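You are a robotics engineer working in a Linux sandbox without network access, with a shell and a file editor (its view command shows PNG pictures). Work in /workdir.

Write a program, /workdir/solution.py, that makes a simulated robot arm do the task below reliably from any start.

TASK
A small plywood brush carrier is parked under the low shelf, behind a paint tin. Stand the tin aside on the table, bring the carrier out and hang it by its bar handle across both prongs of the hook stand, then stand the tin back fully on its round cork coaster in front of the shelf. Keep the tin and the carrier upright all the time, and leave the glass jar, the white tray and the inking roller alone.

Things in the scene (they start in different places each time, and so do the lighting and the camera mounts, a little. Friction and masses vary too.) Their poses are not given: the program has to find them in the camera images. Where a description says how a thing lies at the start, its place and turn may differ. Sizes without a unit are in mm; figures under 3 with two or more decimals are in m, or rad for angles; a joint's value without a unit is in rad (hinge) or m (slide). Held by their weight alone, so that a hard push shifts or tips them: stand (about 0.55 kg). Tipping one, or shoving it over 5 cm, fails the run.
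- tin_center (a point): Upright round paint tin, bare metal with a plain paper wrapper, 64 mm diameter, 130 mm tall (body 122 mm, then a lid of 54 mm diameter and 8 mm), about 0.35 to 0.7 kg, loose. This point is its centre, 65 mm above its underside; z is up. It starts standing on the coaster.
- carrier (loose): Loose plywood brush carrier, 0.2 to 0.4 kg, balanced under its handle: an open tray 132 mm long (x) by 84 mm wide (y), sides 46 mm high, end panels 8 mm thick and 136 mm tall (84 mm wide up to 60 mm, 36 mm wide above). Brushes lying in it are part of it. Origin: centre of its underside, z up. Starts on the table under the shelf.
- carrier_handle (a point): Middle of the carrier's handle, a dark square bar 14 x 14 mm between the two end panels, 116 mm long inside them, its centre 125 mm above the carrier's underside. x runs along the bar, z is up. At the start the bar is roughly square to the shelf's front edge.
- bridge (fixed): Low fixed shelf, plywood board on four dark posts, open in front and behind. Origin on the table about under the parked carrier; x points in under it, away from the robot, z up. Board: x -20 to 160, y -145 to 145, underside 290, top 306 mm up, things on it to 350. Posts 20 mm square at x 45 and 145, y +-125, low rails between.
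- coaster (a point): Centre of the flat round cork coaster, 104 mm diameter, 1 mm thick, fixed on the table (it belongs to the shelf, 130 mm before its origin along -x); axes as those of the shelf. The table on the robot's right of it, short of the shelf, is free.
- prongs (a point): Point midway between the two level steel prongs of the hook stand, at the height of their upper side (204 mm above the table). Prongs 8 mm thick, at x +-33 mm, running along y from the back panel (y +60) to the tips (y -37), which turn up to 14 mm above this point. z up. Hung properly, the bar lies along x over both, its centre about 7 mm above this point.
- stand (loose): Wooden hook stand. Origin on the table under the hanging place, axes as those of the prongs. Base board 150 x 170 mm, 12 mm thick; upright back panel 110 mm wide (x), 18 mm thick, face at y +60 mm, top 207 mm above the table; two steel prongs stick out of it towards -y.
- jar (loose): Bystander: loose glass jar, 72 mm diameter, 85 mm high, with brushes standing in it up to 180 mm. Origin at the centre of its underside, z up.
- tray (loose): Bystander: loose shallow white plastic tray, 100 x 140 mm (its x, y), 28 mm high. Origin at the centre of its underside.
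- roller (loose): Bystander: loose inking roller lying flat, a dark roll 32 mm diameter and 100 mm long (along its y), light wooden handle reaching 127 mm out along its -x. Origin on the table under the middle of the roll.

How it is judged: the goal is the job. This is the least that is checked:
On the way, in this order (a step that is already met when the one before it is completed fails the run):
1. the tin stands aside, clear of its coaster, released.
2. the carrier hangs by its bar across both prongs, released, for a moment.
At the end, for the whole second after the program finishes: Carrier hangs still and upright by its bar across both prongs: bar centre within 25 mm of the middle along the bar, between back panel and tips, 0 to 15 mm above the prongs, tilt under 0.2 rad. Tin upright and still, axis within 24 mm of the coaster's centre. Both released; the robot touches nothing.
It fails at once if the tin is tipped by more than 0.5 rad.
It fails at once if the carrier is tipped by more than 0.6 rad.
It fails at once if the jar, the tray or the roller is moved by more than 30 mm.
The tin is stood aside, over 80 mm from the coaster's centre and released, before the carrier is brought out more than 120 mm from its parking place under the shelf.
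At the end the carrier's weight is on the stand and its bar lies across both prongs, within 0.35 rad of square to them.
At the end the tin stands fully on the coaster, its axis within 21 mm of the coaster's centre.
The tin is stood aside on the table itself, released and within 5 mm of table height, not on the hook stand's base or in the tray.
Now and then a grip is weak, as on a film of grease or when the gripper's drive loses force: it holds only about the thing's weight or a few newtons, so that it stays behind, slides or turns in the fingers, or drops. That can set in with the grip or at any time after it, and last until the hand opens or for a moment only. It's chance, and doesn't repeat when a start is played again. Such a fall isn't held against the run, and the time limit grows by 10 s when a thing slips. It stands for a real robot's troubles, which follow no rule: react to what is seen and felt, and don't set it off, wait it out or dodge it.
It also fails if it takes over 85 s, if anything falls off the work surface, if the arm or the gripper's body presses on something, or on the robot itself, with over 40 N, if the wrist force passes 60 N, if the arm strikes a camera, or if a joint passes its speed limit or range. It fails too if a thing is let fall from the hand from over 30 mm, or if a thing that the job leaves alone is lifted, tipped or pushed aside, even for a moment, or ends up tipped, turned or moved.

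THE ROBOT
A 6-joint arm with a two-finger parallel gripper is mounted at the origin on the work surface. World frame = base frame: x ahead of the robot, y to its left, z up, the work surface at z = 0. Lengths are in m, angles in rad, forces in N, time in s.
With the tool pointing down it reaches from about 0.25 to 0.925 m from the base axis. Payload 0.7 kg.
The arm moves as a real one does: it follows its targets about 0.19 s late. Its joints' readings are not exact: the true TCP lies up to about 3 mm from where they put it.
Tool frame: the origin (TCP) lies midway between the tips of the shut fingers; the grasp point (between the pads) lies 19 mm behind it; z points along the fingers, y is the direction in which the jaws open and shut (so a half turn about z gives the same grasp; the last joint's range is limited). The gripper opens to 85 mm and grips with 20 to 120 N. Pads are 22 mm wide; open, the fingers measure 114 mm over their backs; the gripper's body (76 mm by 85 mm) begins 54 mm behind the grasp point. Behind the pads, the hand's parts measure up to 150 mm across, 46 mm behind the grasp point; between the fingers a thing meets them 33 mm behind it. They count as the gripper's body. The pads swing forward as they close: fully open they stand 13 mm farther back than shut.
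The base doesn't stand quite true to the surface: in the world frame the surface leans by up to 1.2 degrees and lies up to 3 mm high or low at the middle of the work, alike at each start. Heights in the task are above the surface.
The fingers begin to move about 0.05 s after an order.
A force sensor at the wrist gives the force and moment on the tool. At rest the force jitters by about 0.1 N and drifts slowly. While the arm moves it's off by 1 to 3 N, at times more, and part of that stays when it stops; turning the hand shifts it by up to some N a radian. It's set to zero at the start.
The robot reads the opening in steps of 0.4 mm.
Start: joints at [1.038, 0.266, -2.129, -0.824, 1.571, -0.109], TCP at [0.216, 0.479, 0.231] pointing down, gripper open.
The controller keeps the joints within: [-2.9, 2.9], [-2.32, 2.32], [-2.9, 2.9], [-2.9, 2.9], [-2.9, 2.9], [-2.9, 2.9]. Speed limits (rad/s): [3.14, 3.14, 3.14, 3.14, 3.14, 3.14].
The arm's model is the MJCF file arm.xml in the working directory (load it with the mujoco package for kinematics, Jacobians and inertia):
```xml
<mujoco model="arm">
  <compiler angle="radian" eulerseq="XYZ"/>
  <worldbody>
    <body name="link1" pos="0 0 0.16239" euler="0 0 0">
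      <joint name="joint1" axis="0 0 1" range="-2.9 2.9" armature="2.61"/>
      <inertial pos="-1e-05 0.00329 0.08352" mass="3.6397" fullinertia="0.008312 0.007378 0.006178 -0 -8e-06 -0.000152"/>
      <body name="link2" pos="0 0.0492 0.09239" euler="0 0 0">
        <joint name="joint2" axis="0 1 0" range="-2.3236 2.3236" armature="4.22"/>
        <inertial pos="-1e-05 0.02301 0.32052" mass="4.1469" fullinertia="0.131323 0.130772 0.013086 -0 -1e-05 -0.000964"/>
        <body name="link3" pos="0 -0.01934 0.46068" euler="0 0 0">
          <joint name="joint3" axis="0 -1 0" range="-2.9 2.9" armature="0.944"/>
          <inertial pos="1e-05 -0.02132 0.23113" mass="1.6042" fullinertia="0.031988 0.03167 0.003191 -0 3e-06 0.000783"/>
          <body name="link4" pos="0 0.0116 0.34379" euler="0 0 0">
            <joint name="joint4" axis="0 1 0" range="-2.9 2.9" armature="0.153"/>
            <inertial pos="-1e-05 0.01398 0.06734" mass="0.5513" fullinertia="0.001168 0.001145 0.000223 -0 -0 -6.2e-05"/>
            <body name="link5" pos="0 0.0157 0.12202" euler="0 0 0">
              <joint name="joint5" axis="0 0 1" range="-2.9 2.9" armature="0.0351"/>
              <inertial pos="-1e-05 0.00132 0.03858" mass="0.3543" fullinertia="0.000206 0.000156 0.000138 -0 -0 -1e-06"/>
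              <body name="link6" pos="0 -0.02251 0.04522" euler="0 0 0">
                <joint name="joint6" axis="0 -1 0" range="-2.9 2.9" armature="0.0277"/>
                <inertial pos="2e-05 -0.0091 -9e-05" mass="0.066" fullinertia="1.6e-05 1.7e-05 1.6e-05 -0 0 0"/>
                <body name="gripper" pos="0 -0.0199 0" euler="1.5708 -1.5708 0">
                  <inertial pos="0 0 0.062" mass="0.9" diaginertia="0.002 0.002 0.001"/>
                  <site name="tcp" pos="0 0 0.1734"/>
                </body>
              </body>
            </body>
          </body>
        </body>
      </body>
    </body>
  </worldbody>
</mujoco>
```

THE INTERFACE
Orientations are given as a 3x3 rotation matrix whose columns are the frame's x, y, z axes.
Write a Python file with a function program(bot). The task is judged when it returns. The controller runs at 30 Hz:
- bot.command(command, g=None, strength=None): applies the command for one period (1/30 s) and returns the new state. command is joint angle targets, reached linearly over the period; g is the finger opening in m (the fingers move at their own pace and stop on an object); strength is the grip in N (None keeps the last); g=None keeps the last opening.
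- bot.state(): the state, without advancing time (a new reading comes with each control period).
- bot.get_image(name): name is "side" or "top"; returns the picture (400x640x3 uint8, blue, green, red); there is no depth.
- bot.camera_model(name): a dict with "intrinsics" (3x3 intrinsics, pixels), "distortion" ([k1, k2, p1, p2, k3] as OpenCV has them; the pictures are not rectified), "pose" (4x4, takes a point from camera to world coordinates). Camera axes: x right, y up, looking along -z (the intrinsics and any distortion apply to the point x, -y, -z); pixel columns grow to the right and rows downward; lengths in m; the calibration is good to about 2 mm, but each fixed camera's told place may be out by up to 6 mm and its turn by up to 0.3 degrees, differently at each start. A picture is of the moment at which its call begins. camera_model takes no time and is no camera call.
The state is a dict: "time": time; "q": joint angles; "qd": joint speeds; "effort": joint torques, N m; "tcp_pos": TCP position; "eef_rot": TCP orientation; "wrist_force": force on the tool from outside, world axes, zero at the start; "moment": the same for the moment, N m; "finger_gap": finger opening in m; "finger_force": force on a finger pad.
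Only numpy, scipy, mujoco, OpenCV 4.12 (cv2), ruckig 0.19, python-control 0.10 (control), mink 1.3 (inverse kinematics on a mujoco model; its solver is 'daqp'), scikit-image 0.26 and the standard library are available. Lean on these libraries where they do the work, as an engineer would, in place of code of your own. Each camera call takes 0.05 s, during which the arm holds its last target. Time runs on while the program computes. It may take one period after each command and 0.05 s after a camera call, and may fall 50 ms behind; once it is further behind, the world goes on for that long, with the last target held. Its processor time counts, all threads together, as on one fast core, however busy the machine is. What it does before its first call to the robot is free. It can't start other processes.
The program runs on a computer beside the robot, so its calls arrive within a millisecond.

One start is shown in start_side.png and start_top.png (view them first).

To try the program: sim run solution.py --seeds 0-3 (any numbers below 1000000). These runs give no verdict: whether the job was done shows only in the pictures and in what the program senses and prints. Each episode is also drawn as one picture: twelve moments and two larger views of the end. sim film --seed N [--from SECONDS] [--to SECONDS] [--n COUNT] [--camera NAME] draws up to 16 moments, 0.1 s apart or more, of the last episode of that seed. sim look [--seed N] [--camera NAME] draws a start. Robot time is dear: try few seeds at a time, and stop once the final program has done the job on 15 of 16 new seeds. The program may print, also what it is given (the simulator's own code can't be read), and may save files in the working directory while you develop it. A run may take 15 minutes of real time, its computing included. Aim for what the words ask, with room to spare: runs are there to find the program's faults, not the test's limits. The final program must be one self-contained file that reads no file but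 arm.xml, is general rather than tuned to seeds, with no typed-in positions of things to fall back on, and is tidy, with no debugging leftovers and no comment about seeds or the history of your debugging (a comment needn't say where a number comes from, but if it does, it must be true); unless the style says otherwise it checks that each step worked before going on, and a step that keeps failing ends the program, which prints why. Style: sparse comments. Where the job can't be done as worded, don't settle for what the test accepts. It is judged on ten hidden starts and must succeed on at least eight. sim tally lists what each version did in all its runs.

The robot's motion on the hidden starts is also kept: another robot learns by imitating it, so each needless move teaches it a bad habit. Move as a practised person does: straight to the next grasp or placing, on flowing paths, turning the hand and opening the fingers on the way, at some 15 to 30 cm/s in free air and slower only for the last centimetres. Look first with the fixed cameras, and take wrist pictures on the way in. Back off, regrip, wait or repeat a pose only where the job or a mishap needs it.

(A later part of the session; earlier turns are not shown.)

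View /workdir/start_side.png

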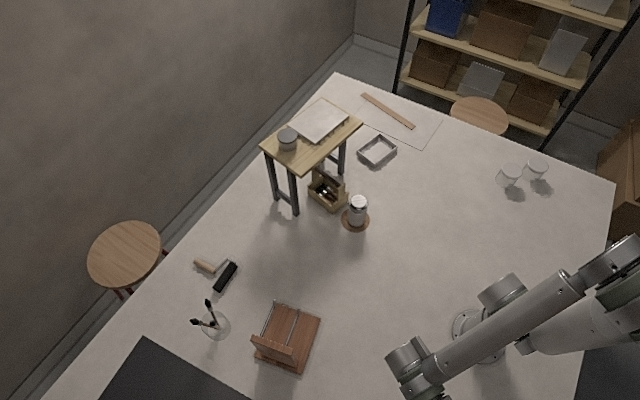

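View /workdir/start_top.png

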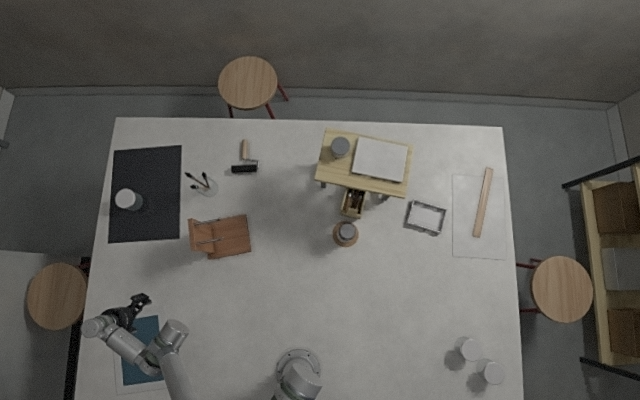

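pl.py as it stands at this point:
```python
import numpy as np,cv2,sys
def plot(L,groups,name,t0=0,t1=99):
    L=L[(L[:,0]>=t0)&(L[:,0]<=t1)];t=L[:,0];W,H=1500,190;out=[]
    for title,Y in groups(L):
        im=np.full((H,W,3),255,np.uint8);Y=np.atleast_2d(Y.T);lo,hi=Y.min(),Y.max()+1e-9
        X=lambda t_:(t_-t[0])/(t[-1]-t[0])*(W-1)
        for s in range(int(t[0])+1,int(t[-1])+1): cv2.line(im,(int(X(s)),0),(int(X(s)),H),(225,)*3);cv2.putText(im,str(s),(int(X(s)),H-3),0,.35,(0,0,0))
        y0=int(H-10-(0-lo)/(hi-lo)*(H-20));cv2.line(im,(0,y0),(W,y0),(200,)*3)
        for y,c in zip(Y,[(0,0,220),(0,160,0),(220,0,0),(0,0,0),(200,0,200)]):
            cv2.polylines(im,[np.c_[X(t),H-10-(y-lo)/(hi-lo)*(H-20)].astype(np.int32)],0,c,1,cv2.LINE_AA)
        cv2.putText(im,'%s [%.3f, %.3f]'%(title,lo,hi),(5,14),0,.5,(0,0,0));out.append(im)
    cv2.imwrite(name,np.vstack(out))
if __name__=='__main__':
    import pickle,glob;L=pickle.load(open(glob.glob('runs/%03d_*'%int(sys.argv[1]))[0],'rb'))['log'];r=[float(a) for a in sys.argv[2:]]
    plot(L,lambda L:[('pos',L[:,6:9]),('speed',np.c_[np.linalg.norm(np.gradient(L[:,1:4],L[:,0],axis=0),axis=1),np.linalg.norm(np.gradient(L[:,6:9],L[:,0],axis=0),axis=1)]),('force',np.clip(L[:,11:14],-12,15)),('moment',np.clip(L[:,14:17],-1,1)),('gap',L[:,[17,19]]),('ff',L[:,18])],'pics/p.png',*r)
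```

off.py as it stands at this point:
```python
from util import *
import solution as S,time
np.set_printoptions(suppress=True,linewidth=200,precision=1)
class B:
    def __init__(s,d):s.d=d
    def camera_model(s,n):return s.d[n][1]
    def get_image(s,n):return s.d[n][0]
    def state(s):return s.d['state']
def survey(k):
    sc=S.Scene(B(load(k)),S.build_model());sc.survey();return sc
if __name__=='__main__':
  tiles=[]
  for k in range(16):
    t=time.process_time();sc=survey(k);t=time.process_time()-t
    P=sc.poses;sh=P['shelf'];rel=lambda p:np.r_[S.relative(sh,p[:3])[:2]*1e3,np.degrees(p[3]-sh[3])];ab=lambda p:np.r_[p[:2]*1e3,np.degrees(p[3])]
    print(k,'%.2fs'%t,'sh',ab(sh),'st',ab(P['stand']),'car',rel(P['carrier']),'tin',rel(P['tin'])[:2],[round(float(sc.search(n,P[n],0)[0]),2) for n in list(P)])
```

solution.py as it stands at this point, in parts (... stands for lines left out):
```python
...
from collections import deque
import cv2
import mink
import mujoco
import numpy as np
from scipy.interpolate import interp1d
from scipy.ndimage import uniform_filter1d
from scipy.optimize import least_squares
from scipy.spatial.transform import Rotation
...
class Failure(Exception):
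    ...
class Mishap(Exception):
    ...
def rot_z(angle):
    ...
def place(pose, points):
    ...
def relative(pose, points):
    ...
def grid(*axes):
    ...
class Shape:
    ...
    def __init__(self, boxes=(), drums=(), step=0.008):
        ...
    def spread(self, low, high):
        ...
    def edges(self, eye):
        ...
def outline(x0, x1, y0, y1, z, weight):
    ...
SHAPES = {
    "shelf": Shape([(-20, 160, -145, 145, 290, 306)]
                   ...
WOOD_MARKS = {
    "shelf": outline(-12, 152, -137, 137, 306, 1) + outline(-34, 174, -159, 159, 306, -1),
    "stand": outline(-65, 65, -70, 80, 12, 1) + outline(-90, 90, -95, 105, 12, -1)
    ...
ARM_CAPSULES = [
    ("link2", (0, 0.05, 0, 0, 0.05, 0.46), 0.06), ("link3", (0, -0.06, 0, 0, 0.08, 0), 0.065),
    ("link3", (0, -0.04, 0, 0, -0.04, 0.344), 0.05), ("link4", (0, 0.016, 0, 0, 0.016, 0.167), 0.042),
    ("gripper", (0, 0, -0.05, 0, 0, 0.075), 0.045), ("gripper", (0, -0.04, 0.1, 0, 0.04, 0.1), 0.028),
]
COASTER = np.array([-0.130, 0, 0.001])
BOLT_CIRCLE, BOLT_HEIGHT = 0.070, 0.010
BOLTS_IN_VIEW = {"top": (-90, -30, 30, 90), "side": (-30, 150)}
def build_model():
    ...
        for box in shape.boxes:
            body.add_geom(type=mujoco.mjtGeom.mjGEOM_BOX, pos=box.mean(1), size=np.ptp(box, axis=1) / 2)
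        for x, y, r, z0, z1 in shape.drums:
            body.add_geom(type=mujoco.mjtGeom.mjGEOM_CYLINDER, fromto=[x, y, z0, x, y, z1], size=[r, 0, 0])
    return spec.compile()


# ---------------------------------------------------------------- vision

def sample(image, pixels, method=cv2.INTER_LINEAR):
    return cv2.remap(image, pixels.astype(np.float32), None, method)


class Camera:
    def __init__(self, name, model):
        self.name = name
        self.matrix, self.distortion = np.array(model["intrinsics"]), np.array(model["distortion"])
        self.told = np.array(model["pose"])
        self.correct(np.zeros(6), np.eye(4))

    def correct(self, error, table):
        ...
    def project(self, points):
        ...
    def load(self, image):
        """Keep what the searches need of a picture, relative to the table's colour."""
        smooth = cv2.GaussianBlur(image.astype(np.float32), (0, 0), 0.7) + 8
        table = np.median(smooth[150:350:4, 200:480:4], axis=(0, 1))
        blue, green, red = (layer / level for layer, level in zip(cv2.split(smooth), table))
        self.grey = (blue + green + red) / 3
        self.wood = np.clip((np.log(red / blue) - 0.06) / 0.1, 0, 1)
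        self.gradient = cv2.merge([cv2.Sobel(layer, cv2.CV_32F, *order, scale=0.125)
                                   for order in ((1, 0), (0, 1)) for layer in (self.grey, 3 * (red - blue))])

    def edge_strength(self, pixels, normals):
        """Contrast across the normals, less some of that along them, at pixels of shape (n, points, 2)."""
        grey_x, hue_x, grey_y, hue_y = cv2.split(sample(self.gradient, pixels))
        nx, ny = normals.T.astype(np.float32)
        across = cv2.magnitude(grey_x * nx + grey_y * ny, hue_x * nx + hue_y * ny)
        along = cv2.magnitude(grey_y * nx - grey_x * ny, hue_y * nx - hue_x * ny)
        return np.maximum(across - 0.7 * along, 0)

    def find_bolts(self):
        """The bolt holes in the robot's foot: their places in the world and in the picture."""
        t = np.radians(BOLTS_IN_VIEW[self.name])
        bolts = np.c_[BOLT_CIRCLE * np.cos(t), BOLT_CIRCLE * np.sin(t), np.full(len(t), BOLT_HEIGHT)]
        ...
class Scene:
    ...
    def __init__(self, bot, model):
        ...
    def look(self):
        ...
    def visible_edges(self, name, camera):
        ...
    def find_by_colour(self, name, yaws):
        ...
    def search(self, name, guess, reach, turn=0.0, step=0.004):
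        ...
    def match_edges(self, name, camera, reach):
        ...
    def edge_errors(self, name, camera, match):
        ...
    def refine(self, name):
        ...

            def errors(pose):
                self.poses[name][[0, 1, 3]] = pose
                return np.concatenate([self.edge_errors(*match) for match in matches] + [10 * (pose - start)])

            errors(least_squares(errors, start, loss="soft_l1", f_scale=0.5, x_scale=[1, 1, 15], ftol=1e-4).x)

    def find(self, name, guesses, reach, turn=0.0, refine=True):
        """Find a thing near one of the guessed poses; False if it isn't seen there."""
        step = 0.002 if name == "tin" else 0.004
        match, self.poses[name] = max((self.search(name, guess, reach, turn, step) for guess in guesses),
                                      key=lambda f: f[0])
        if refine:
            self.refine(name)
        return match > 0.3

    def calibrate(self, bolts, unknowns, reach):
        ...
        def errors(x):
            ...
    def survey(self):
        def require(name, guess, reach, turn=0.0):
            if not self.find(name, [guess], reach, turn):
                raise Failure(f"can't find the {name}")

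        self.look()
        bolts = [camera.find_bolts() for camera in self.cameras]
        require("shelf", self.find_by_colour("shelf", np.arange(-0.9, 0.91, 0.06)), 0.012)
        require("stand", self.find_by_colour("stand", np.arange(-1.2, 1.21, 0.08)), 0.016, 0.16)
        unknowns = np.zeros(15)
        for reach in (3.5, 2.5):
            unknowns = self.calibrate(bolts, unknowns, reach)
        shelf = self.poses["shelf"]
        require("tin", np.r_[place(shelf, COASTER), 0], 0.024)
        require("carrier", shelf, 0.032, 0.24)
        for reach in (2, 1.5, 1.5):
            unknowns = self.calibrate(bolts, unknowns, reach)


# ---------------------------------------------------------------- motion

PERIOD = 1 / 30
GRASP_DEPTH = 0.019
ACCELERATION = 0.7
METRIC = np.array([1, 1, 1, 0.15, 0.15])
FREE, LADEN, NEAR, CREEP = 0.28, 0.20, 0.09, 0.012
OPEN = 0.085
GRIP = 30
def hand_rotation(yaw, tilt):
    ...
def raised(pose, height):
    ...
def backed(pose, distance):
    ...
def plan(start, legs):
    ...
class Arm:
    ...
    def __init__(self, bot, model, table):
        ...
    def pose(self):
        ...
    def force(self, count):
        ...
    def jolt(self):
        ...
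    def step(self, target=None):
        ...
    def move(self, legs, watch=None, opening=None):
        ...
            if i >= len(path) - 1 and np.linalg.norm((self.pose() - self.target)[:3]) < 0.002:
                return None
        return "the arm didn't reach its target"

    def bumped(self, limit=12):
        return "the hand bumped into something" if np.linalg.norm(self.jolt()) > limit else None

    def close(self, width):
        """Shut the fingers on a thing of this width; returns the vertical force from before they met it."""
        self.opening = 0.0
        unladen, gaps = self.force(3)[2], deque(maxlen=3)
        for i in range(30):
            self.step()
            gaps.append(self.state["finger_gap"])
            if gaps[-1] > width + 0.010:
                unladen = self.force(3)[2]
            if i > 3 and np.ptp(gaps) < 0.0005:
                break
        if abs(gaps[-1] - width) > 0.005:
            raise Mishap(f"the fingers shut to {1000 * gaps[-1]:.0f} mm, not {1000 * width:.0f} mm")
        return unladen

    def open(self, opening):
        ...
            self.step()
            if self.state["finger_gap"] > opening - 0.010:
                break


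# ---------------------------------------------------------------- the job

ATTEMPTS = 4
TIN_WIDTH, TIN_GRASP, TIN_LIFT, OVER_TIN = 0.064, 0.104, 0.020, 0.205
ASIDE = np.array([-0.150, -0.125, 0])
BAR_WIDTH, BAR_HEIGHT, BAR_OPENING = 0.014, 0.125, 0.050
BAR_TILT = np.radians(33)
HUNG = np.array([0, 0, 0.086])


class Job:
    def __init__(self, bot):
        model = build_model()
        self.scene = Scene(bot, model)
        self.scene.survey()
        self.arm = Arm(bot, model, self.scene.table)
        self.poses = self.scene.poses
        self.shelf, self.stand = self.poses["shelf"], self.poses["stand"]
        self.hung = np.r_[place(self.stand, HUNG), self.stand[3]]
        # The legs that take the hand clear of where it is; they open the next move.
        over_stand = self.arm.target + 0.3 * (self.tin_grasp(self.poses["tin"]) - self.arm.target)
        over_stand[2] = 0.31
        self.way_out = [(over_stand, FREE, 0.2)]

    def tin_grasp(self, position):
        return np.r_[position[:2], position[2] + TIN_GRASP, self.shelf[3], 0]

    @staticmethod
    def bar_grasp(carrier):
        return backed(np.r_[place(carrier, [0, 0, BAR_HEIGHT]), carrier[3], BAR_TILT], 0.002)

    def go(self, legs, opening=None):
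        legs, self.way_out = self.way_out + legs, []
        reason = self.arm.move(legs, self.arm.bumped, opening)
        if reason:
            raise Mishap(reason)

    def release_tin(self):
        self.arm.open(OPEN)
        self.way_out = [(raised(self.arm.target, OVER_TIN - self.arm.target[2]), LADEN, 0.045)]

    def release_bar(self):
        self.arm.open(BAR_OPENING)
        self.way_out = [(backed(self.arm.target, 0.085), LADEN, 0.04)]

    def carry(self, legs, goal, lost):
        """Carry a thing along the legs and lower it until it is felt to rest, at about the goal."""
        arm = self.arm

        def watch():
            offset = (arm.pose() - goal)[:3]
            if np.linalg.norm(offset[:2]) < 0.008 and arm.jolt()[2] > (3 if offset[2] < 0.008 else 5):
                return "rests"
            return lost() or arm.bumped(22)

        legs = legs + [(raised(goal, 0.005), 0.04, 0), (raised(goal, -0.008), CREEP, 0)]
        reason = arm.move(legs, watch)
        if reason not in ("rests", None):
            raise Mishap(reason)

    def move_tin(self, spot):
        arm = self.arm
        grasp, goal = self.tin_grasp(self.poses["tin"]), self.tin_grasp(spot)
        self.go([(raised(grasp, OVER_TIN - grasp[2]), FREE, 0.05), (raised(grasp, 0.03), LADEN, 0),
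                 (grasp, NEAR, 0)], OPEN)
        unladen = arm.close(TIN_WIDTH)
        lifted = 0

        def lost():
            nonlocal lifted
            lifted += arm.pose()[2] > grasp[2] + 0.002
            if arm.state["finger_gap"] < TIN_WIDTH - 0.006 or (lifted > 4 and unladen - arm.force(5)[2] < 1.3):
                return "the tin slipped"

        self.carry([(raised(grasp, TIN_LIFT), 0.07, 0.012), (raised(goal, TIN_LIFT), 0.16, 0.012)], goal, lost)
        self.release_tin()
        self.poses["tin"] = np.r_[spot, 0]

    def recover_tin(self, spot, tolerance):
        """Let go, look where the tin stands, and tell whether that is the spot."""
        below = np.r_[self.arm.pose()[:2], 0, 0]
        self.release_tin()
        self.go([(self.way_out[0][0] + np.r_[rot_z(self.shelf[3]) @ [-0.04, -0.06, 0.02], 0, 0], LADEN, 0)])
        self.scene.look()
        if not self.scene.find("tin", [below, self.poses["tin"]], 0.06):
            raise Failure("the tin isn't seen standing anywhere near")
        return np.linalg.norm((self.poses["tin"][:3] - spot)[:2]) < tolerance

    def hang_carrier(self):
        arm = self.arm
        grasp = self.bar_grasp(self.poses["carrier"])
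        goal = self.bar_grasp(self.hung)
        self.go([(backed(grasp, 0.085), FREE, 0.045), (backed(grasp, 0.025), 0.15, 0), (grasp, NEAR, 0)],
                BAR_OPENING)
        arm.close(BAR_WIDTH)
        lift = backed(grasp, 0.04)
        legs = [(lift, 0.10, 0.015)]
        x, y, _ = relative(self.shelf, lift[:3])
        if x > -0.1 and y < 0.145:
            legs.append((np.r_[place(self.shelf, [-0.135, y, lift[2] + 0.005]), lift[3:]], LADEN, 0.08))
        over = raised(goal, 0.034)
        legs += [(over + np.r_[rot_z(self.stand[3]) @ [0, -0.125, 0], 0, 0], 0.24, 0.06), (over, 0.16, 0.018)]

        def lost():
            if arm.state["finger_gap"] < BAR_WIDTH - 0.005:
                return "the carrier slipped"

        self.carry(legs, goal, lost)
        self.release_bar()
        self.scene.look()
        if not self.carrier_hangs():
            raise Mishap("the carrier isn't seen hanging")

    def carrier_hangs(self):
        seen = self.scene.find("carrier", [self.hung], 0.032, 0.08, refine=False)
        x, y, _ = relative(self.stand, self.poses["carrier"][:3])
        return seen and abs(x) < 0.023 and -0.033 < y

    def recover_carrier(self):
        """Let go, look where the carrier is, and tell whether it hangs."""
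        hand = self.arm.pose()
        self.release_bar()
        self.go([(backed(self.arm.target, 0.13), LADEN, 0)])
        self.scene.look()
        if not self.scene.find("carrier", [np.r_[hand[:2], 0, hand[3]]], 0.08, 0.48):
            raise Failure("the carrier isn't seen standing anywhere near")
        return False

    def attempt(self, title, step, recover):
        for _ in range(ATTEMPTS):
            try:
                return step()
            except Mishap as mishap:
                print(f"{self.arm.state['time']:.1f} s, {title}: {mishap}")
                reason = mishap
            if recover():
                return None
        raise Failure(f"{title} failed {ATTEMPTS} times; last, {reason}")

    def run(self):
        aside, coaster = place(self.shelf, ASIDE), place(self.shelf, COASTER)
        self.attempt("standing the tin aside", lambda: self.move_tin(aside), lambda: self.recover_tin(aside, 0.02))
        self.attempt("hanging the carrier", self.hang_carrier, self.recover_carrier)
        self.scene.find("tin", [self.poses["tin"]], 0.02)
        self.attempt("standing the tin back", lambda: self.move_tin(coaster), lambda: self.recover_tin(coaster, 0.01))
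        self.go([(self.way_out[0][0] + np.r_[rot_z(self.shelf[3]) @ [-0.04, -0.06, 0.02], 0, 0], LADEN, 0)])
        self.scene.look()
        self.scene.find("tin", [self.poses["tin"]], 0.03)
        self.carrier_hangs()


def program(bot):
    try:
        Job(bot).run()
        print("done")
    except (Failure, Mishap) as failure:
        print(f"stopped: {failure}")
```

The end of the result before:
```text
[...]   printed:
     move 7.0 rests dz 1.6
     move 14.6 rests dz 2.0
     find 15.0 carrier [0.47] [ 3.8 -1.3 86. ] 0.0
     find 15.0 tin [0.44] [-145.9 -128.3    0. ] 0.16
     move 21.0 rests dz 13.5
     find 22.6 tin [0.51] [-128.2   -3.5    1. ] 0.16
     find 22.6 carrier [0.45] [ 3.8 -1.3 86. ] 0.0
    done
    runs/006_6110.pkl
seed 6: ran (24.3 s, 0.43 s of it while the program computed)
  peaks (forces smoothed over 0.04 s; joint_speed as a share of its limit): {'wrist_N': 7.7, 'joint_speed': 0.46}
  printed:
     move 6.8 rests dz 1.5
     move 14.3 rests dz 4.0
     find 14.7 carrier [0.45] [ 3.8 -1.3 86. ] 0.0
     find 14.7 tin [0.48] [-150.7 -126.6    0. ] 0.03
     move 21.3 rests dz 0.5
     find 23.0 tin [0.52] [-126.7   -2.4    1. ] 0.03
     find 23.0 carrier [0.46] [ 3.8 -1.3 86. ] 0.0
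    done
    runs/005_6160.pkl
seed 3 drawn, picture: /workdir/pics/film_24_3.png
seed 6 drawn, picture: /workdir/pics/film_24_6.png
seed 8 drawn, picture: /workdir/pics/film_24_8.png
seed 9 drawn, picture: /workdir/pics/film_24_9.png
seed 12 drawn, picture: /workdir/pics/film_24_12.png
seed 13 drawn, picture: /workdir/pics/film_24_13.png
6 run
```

```bash
cd /workdir; python pl.py 4 8 14; cp pics/p.png pics/p1.png; python pl.py 6 18 22.5;  sim film --seed 13 --from 9 --to 14.5 --n 12 --camera side; sim tally | tail -3
python -c "
import pickle,glob,numpy as np
np.set_printoptions(suppress=True,linewidth=200,precision=3)
L=pickle.load(open(glob.glob('runs/006*')[0],'rb'))['log'];print(L[(L[:,0]>20.7)&(L[:,0]<21.4)][:,[0,3,8,11,12,13,17,18]])"
```

View /workdir/pics/p1.png

View /workdir/pics/p.png

View /workdir/pics/film_24_13.png

```text
picture: /workdir/pics/part_1_13.png
version 4, dev.py: 1 runs, on seeds 0; peak wrist force 7 N, highest fall 0 mm, largest shift of a thing to be left alone 0 mm
version 5, dev.py: 6 runs, on seeds 3,6,8-9,12-13; peak wrist force 24 N, highest fall 0 mm, largest shift of a thing to be left alone 0 mm
The program as it stands hasn't run.
[[20.733  0.119  0.124 -1.175 -0.882 -4.352  0.063 39.651]
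 [20.767  0.117  0.124 -1.1   -1.289 -4.348  0.063 39.648]
 [20.8    0.116  0.124 -1.412  0.057 -4.505  0.063 39.646]
 [20.833  0.115  0.124 -1.161 -0.112 -3.541  0.063 39.659]
 [20.867  0.113  0.124 -0.869 -0.372 -2.709  0.063 39.659]
 [20.9    0.112  0.123 -0.746 -0.738 -3.299  0.063 39.659]
 [20.933  0.111  0.121 -0.867 -1.238 -3.576  0.063 39.657]
 [20.967  0.11   0.12  -1.146 -1.117 -4.068  0.063 39.657]
 [21.     0.109  0.119 -0.767 -1.955 12.997  0.063 41.312]
 [21.033  0.119  0.118 -5.382  0.014 22.607  0.063 42.137]
 [21.067  0.119  0.118 -6.211  0.919 27.17   0.063 42.628]
 [21.1    0.119  0.118 -1.565 -0.128  1.562  0.064  3.029]
 [21.133  0.119  0.118 -1.55  -0.581  0.23   0.068  0.   ]
 [21.167  0.119  0.117 -1.83  -0.758 -0.977  0.073  0.   ]
 [21.2    0.119  0.117 -1.395 -1.193 -0.946  0.077  0.   ]
 [21.233  0.119  0.117 -1.562 -1.236 -0.771  0.082  0.   ]
 [21.267  0.119  0.117 -1.606 -1.041 -0.241  0.085  0.   ]
 [21.3    0.12   0.116 -1.48  -1.082 -0.344  0.085  0.   ]
 [21.333  0.121  0.116 -1.51  -1.348 -0.442  0.085  0.   ]
 [21.367  0.123  0.116 -1.725 -1.219 -0.604  0.085  0.   ]]
```

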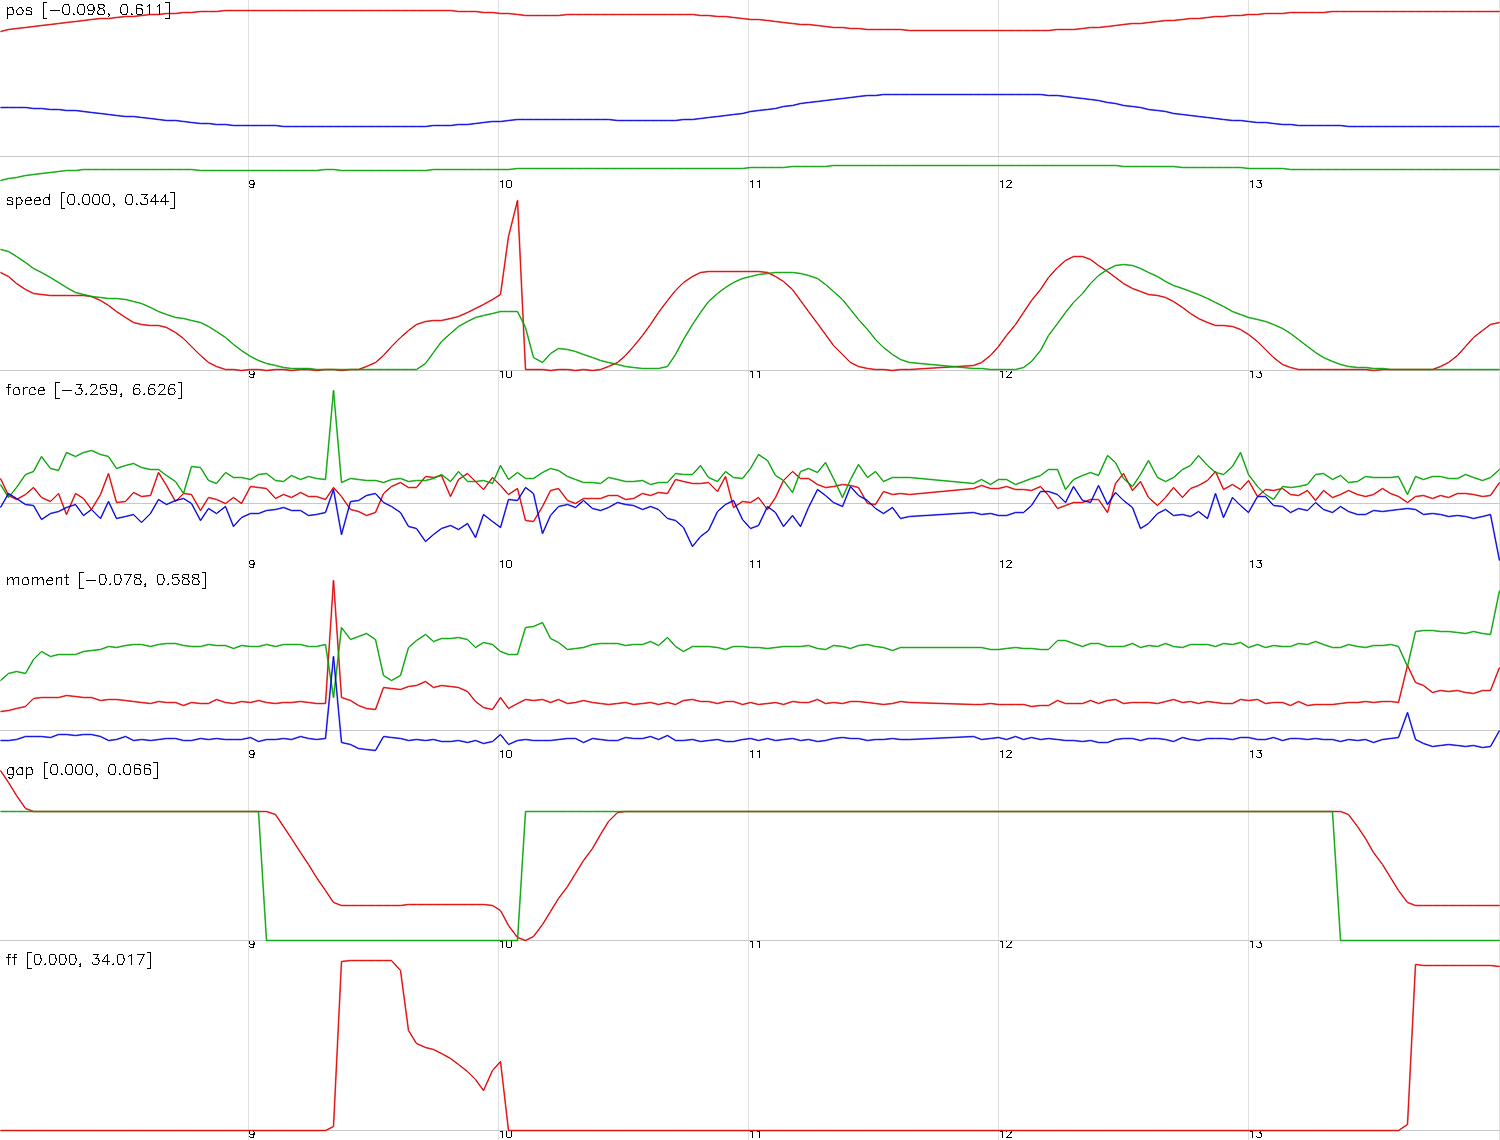

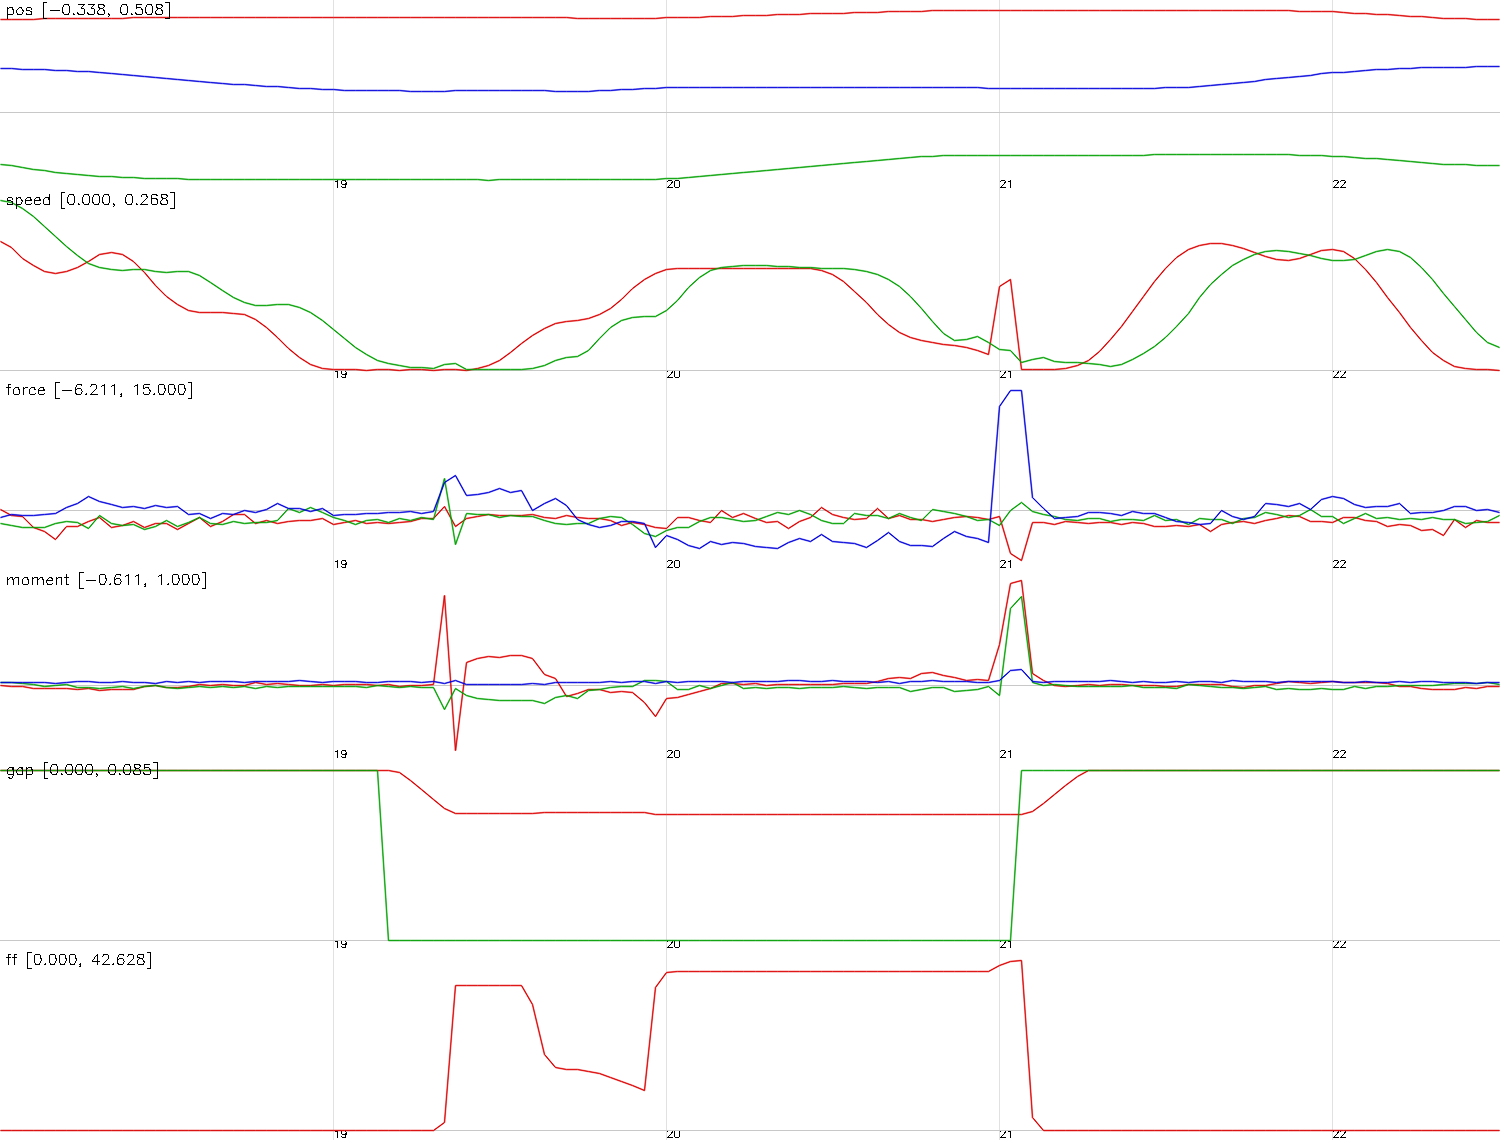

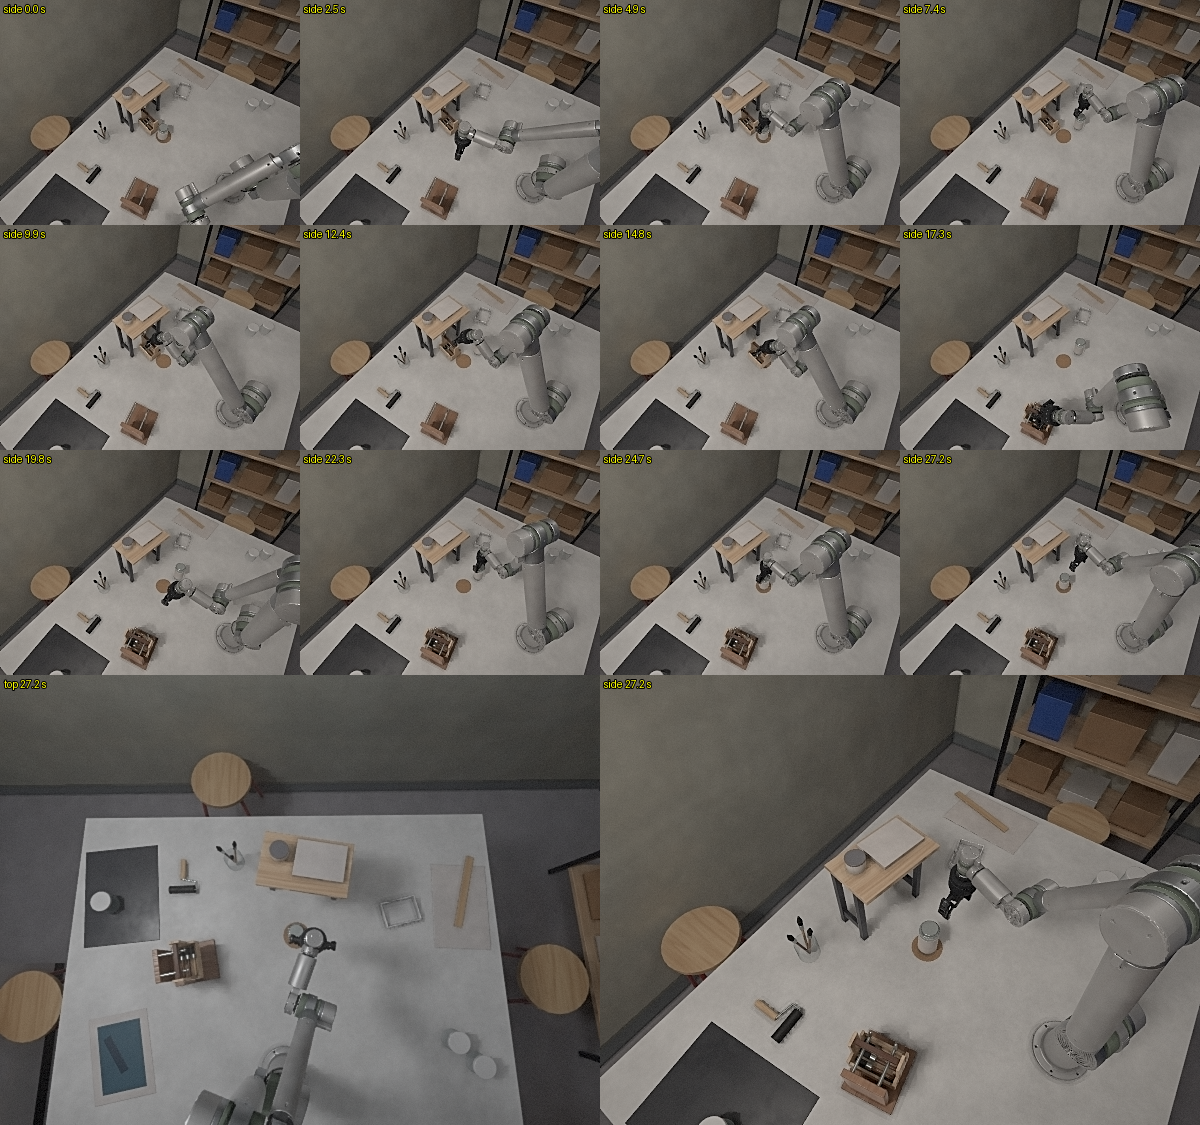

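```bash
cd /workdir; cat > neg.py <<'E'
from off import *
import pickle,glob
for k in range(16):
    sc=survey(k);P=sc.poses;st=P['stand'];sh=P['shelf'];keep={n:p.copy() for n,p in P.items()}
    f=lambda *a:round(float(sc.search(*a)[0]),2)
    r=[f('carrier',st+[0,0,.086,0],.032,.08),f('carrier',st+[0,0,.012,0],.06,.3),f('carrier',np.r_[S.place(st,[0,-.15,0]),st[3]],.08,.48)];P['carrier']=keep['carrier']
    r+=[f('tin',np.r_[S.place(sh,S.ASIDE),0],.02,0,.002),f('tin',np.r_[S.place(sh,[-.14,-.06,0]),0],.03,0,.002)]
    print(k,r)
for f in sorted(glob.glob('runs/*')):
    L=pickle.load(open(f,'rb'))['log'];h=(L[:,19]==0)&(L[:,18]>0);h&=np.roll(h,3)
    print(f,np.percentile(L[h,18],[0,5,50,100]),np.abs(L[:,20:26]).max(0).round(2).tolist())
E
OMP_NUM_THREADS=1 python neg.py
```

```text
0 [0.23, 0.28, 0.19, 0.04, 0.13]
1 [0.31, 0.36, 0.19, 0.06, 0.19]
2 [0.27, 0.34, 0.2, 0.12, 0.16]
3 [0.29, 0.33, 0.2, 0.05, 0.17]
4 [0.27, 0.31, 0.17, 0.03, 0.12]
5 [0.34, 0.36, 0.24, 0.06, 0.2]
6 [0.32, 0.36, 0.23, 0.05, 0.13]
7 [0.31, 0.36, 0.19, 0.04, 0.13]
8 [0.34, 0.36, 0.19, 0.04, 0.13]
9 [0.3, 0.35, 0.21, 0.06, 0.2]
10 [0.26, 0.33, 0.21, 0.04, 0.12]
11 [0.28, 0.34, 0.18, 0.04, 0.1]
12 [0.36, 0.4, 0.2, 0.06, 0.14]
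13 [0.29, 0.36, 0.21, 0.05, 0.2]
14 [0.3, 0.36, 0.2, 0.04, 0.14]
15 [0.28, 0.34, 0.2, 0.05, 0.15]
runs/000_3542.pkl [33.5 33.5 34.  36.4] [1.04, 0.92, 2.45, 2.17, 1.67, 0.36]
runs/001_4997.pkl [33.5 33.5 34.1 36.3] [1.04, 0.89, 2.55, 2.16, 1.82, 0.67]
runs/002_4999.pkl [33.6 33.6 34.3 36.1] [1.04, 0.91, 2.72, 2.33, 1.65, 0.39]
runs/003_4995.pkl [33.6 33.6 34.3 36.4] [1.04, 0.88, 2.71, 2.39, 1.8, 0.62]
runs/004_4996.pkl [ 7.9 32.7 33.2 35.8] [1.04, 0.89, 2.71, 2.43, 1.61, 0.49]
runs/005_6160.pkl [33.4 33.4 33.8 36.4] [1.04, 0.9, 2.65, 2.33, 1.79, 0.61]
runs/006_6110.pkl [ 9.9 33.4 33.4 42.1] [1.04, 0.9, 2.67, 2.29, 1.82, 0.57]
```

```bash
cd /workdir; python - <<'E'
s=open('solution.py').read()
def rep(a,b):
    global s
    assert s.count(a)==1,a
    s=s.replace(a,b)
rep('''        self.correct(np.zeros(6), np.eye(4))
''','''        self.correct(np.zeros(6), np.eye(4))
        self.backdrop = None
''')
rep('''for layer in (self.grey, 3 * (red - blue))])
''','''for layer in (self.grey, 3 * (red - blue))])
        if self.backdrop:
            region, before = self.backdrop
            now = self.gradient[region]
            unchanged = np.linalg.norm(now - before, axis=1) < 0.6 * np.linalg.norm(now, axis=1)
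            self.gradient[region] = now * ~unchanged[:, None]

    def ignore(self, corners):
        """From now on, ignore the edges now seen within the outline of these points."""
        mask = np.zeros(self.grey.shape, np.uint8)
        cv2.fillConvexPoly(mask, cv2.convexHull(self.project(corners).astype(np.int32)), 1)
        region = np.nonzero(mask)
        self.backdrop = region, self.gradient[region]
''')
rep('''        for reach in (2, 1.5, 1.5):
            unknowns = self.calibrate(bolts, unknowns, reach)
''','''        for reach in (2, 1.5, 1.5):
            unknowns = self.calibrate(bolts, unknowns, reach)
        # The stand's edges would otherwise pass for those of a carrier on it.
        for camera in self.cameras:
            camera.ignore(place(self.poses["stand"], grid([-0.085, 0.085], [-0.09, 0.1], [0, 0.22])))
''')
rep('''        """Find a thing near one of the guessed poses; False if it isn't seen there."""
        step = 0.002 if name == "tin" else 0.004
        match, self.poses[name] = max((self.search(name, guess, reach, turn, step) for guess in guesses),
                                      key=lambda f: f[0])
        if refine:
            self.refine(name)
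        return match > 0.3
''','''        """Update a thing's pose if it is seen near one of the guessed poses, and tell whether it is."""
        known, step = self.poses.get(name), 0.002 if name == "tin" else 0.004
        match, pose = max((self.search(name, guess, reach, turn, step) for guess in guesses), key=lambda f: f[0])
        self.poses[name] = pose if match > LEAST_MATCH else known
        if match > LEAST_MATCH:
            self.refine(name)
        return match > LEAST_MATCH
''')
rep("reach, turn=0.0, refine=True):","reach, turn=0.0):")
rep("def sample(image","LEAST_MATCH = 0.3\n\n\ndef sample(image")
rep("# ---------------------------------------------------------------- vision\n\n","# ---------------------------------------------------------------- vision\n\n")
rep('''    def close(self, width):''','''    def holds(self, width):
        return self.opening == 0 and abs(self.state["finger_gap"] - width) < 0.005

    def slipping(self):
        return self.state["finger_force"] < 0.75 * GRIP

    def close(self, width):''')
rep("        if abs(gaps[-1] - width) > 0.005:","        if not self.holds(width):")
s=s[:s.index("ATTEMPTS = 4")]+'''ATTEMPTS = 4
TIN_WIDTH, TIN_GRASP, TIN_LIFT, OVER_TIN = 0.064, 0.105, 0.020, 0.205
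ASIDE = np.array([-0.150, -0.125, 0])
BAR_WIDTH, BAR_HEIGHT, BAR_OPENING = 0.014, 0.125, 0.050
# Leaning this far, the hand passes between the shelf's edge and the carrier's end panel.
BAR_TILT = np.radians(33)
HUNG = np.array([0, 0, 0.086])
OVER_TIPS, BEFORE_STAND, STAND_BASE = 0.034, -0.125, 0.012


def apart(a, b):
    return np.linalg.norm(a[:2] - b[:2])


def bar_grasp(carrier):
    return backed(np.r_[place(carrier, [0, 0, BAR_HEIGHT]), carrier[3], BAR_TILT], 0.002)


class Job:
    def __init__(self, bot):
        model = build_model()
        self.scene = Scene(bot, model)
        self.scene.survey()
        self.arm = Arm(bot, model, self.scene.table)
        self.poses = self.scene.poses
        self.shelf, self.stand = self.poses["shelf"], self.poses["stand"]
        self.hung = np.r_[place(self.stand, HUNG), self.stand[3]]
        self.over_prongs = raised(bar_grasp(self.hung), OVER_TIPS)
        self.before_prongs = self.over_prongs + np.r_[rot_z(self.stand[3]) @ [0, BEFORE_STAND, 0], 0, 0]
        over_stand = 0.7 * self.arm.target + 0.3 * self.tin_grasp(self.poses["tin"])
        over_stand[2] = 0.31
        # The legs that take the hand clear of where it is, and open the next approach.
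        self.way_out = [(over_stand, FREE, 0.2)]

    def tin_grasp(self, position):
        return np.r_[position[:2], position[2] + TIN_GRASP, self.shelf[3], 0]

    def at_stand(self, pose):
        x, y, _ = relative(self.stand, pose[:3])
        return abs(x) < 0.15 and y > BEFORE_STAND

    def go(self, legs, opening=None):
        reason = self.arm.move(legs, self.arm.bumped, opening)
        if reason:
            raise Mishap(reason)

    def reach(self, approach, grasp, opening):
        """Bring the open fingers round a thing, without the approach if they are round it already."""
        legs, self.way_out = self.way_out + approach, []
        if np.linalg.norm((self.arm.target - grasp) * METRIC) < 0.025:
            legs = []
        self.go(legs + [(grasp, NEAR, 0)], opening)

    def withdraw(self):
        legs, self.way_out = self.way_out, []
        if legs:
            self.go([(legs[-1][0], LADEN, 0)])

    def carry(self, legs, goal, trouble):
        """Carry a thing along the legs and lower it until it rests, at about the goal. Returns any trouble."""
        arm = self.arm

        def watch():
            pose = arm.pose()
            if apart(pose, goal) < 0.008 and arm.jolt()[2] > (3 if pose[2] < goal[2] + 0.008 else 5):
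                return "rests"
            return trouble() or arm.bumped(22)

        reason = arm.move(legs + [(raised(goal, 0.005), 0.04, 0), (raised(goal, -0.005), CREEP, 0)], watch)
        return None if reason == "rests" else reason

    def release_tin(self):
        self.arm.open(OPEN)
        rise = OVER_TIN - self.arm.target[2]
        self.way_out = [(raised(self.arm.target, rise), LADEN, 0.045)] if rise > 0.005 else []

    def move_tin(self, spot):
        arm = self.arm
        grasp, goal = self.tin_grasp(self.poses["tin"]), self.tin_grasp(spot)
        self.reach([(raised(grasp, OVER_TIN - grasp[2]), FREE, 0.05), (raised(grasp, 0.03), LADEN, 0)], grasp, OPEN)
        unladen = arm.close(TIN_WIDTH)
        lifted = 0

        def trouble():
            nonlocal lifted
            lifted += arm.pose()[2] > grasp[2] + 0.003
            weightless = lifted > 4 and unladen - arm.force(5)[2] < 1.3
            if not arm.holds(TIN_WIDTH):
                return "the tin fell from the fingers"
            if (arm.slipping() or weightless) and apart(arm.pose(), goal) > 0.006:
                return "the tin slipped"

        reason = self.carry([(raised(grasp, TIN_LIFT), 0.07, 0.012), (raised(goal, TIN_LIFT), 0.16, 0.012)],
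                            goal, trouble)
        if reason:
            raise Mishap(reason)
        self.release_tin()
        self.poses["tin"] = np.r_[spot, 0]

    def recover_tin(self, spot):
        """Stand the tin down or find it, ready for a new grip. True if it stands at the spot."""
        arm = self.arm
        below = np.r_[arm.target[:2], 0, 0]
        held = arm.holds(TIN_WIDTH) and not self.carry(
            [], self.tin_grasp(below), lambda: None if arm.holds(TIN_WIDTH) else "fell")
        self.release_tin()
        if held:
            self.poses["tin"] = below
        else:
            self.withdraw()
            self.scene.look()
            if not self.scene.find("tin", [below, self.poses["tin"]], 0.06):
                raise Failure("the tin isn't seen standing anywhere near")
        return apart(self.poses["tin"], spot) < 0.010

    def return_tin(self, coaster):
        self.move_tin(coaster)
        self.withdraw()
        self.scene.look()
        if not self.scene.find("tin", [self.poses["tin"]], 0.03) or apart(self.poses["tin"], coaster) > 0.015:
            raise Mishap("the tin isn't seen in the middle of the coaster")

    def release_bar(self, distance=0.085):
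        self.arm.open(BAR_OPENING)
        self.way_out = [(backed(self.arm.target, distance), LADEN, 0.04)]

    def carrier_hangs(self):
        if not self.scene.find("carrier", [self.hung], 0.032, 0.08):
            return False
        x, y, _ = relative(self.stand, self.poses["carrier"][:3])
        return abs(x) < 0.023 and y > -0.033

    def hang_carrier(self):
        arm = self.arm
        grasp = bar_grasp(self.poses["carrier"])
        self.reach([(backed(grasp, 0.085), FREE, 0.045), (backed(grasp, 0.025), 0.15, 0)], grasp, BAR_OPENING)
        arm.close(BAR_WIDTH)
        lift = backed(grasp, 0.04)
        legs = [(lift, 0.10, 0.015)]
        x, y, _ = relative(self.shelf, lift[:3])
        if x > -0.1 and y < 0.145:
            legs.append((np.r_[place(self.shelf, [-0.135, y, lift[2] + 0.005]), lift[3:]], LADEN, 0.08))
        legs += [(self.before_prongs, 0.24, 0.06), (self.over_prongs, 0.16, 0.018)]

        def trouble():
            if not arm.holds(BAR_WIDTH):
                return "the carrier fell from the fingers"
            # At the stand, the prongs are the nearest place to put a slipping carrier.
            if arm.slipping() and not self.at_stand(arm.pose()):
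                return "the carrier slipped"

        reason = self.carry(legs, bar_grasp(self.hung), trouble)
        if reason:
            raise Mishap(reason)
        self.release_bar()
        self.scene.look()
        if not self.carrier_hangs():
            raise Mishap("the carrier isn't seen hanging")

    def set_carrier_down(self):
        arm = self.arm
        legs, start = [], arm.target
        if self.at_stand(start):
            legs = [(raised(start, self.over_prongs[2] - start[2]), NEAR, 0.01), (self.before_prongs, 0.16, 0.02)]
            start = self.before_prongs
        goal = bar_grasp(self.poses["carrier"])
        if apart(start, goal) > 0.025:
            goal = raised(start, bar_grasp(np.zeros(4))[2] - start[2])
        if start[2] > goal[2] + 0.03:
            legs.append((raised(goal, 0.022), LADEN, 0))
        self.carry(legs, goal, lambda: None if arm.holds(BAR_WIDTH) else "fell")

    def find_carrier(self):
        hand = self.arm.target
        below = np.r_[hand[:2], 0, hand[3]]
        self.scene.look()
        guesses = [below]
        if self.at_stand(hand):
            guesses += [below + [0, 0, STAND_BASE, 0], self.hung]
        return self.scene.find("carrier", guesses, 0.072, 0.4)

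    def recover_carrier(self):
        """Stand the carrier down if it is still held, and find it, ready for a new grip. True if it hangs."""
        arm = self.arm
        if arm.holds(BAR_WIDTH):
            self.set_carrier_down()
        self.release_bar()
        if not self.find_carrier():
            self.withdraw()
            if not self.find_carrier():
                raise Failure("the carrier isn't seen upright anywhere near")
        carrier = self.poses["carrier"]
        if carrier[2] > STAND_BASE:
            return self.carrier_hangs()
        if self.at_stand(carrier) and relative(self.stand, carrier[:3])[1] > -0.1:
            raise Failure("the carrier has fallen under the prongs, where the hand can't reach its bar")
        if arm.target[2] > carrier[2] + BAR_HEIGHT + 0.05 and not self.at_stand(arm.target):
            self.way_out = []
        return False

    def check_tin(self):
        """Keep the place where the tin was put, unless the last pictures show that it has moved."""
        put = self.poses["tin"]
        if self.scene.find("tin", [put], 0.03) and apart(self.poses["tin"], put) < 0.007:
            self.poses["tin"] = put

    def attempt(self, title, step, recover):
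        for _ in range(ATTEMPTS):
            try:
                return step()
            except Mishap as mishap:
                print(f"{self.arm.state['time']:.1f} s, {title}: {mishap}")
            if recover():
                return None
        raise Failure(f"{title} failed {ATTEMPTS} times")

    def run(self):
        aside, coaster = place(self.shelf, ASIDE), place(self.shelf, COASTER)
        self.attempt("standing the tin aside", lambda: self.move_tin(aside), lambda: self.recover_tin(aside))
        self.attempt("hanging the carrier", self.hang_carrier, self.recover_carrier)
        self.check_tin()
        self.attempt("standing the tin back", lambda: self.return_tin(coaster), lambda: self.recover_tin(coaster))
        self.withdraw()
        if not self.carrier_hangs():
            raise Failure("the carrier is no longer seen hanging")


def program(bot):
    try:
        Job(bot).run()
        print("done: the carrier hangs and the tin is back on its coaster")
    except (Failure, Mishap) as reason:
        print(f"stopped: {reason}")
'''
s=s.replace("def release_bar(self, distance=0.085):","def release_bar(self):").replace("backed(self.arm.target, distance)","backed(self.arm.target, 0.085)")
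open('solution.py','w').write(s)
E
cat > neg.py <<'E'
from off import *
import pickle,glob
class RB:
    def __init__(s,d):s.d=d;s.i=0
    def camera_model(s,n):return s.d['models'][n]
    def get_image(s,n):s.i+=1;return s.d['looks'][s.i-1][2]
    def state(s):return dict(q=s.d['looks'][s.i][3])
if __name__=='__main__':
 for fn in sorted(glob.glob('runs/*')):
    d=pickle.load(open(fn,'rb'));b=RB(d);sc=S.Scene(b,S.build_model());sc.survey();st=sc.poses['stand']
    while b.i<len(d['looks']):
        sc.look();f=lambda *a:round(float(sc.search(*a)[0]),2);t=time.process_time()
        print(fn,round(d['looks'][b.i-1][0],1),[f('carrier',st+[0,0,.086,0],.032,.08),f('carrier',st+[0,0,.012,0],.072,.4),f('carrier',st,.072,.4)],round(time.process_time()-t,2))
E
OMP_NUM_THREADS=1 python neg.py
```

```text
runs/000_3542.pkl 14.5 [0.45, 0.3, 0.28] 0.13
runs/000_3542.pkl 22.4 [0.41, 0.33, 0.3] 0.15
runs/001_4997.pkl 14.6 [0.46, 0.32, 0.34] 0.12
runs/001_4997.pkl 22.4 [0.45, 0.34, 0.33] 0.14
runs/002_4999.pkl 14.3 [0.5, 0.4, 0.39] 0.13
runs/002_4999.pkl 22.2 [0.49, 0.39, 0.41] 0.15
runs/003_4995.pkl 13.9 [0.43, 0.36, 0.35] 0.13
runs/003_4995.pkl 21.8 [0.4, 0.32, 0.33] 0.15
runs/004_4996.pkl 11.7 [0.06, 0.08, 0.07] 0.14
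runs/004_4996.pkl 18.1 [0.41, 0.33, 0.33] 0.13
runs/004_4996.pkl 25.9 [0.42, 0.32, 0.3] 0.14
runs/005_6160.pkl 14.7 [0.44, 0.33, 0.31] 0.13
runs/005_6160.pkl 23.0 [0.46, 0.36, 0.34] 0.15
runs/006_6110.pkl 15.0 [0.47, 0.33, 0.33] 0.13
runs/006_6110.pkl 22.6 [0.45, 0.33, 0.32] 0.15
```

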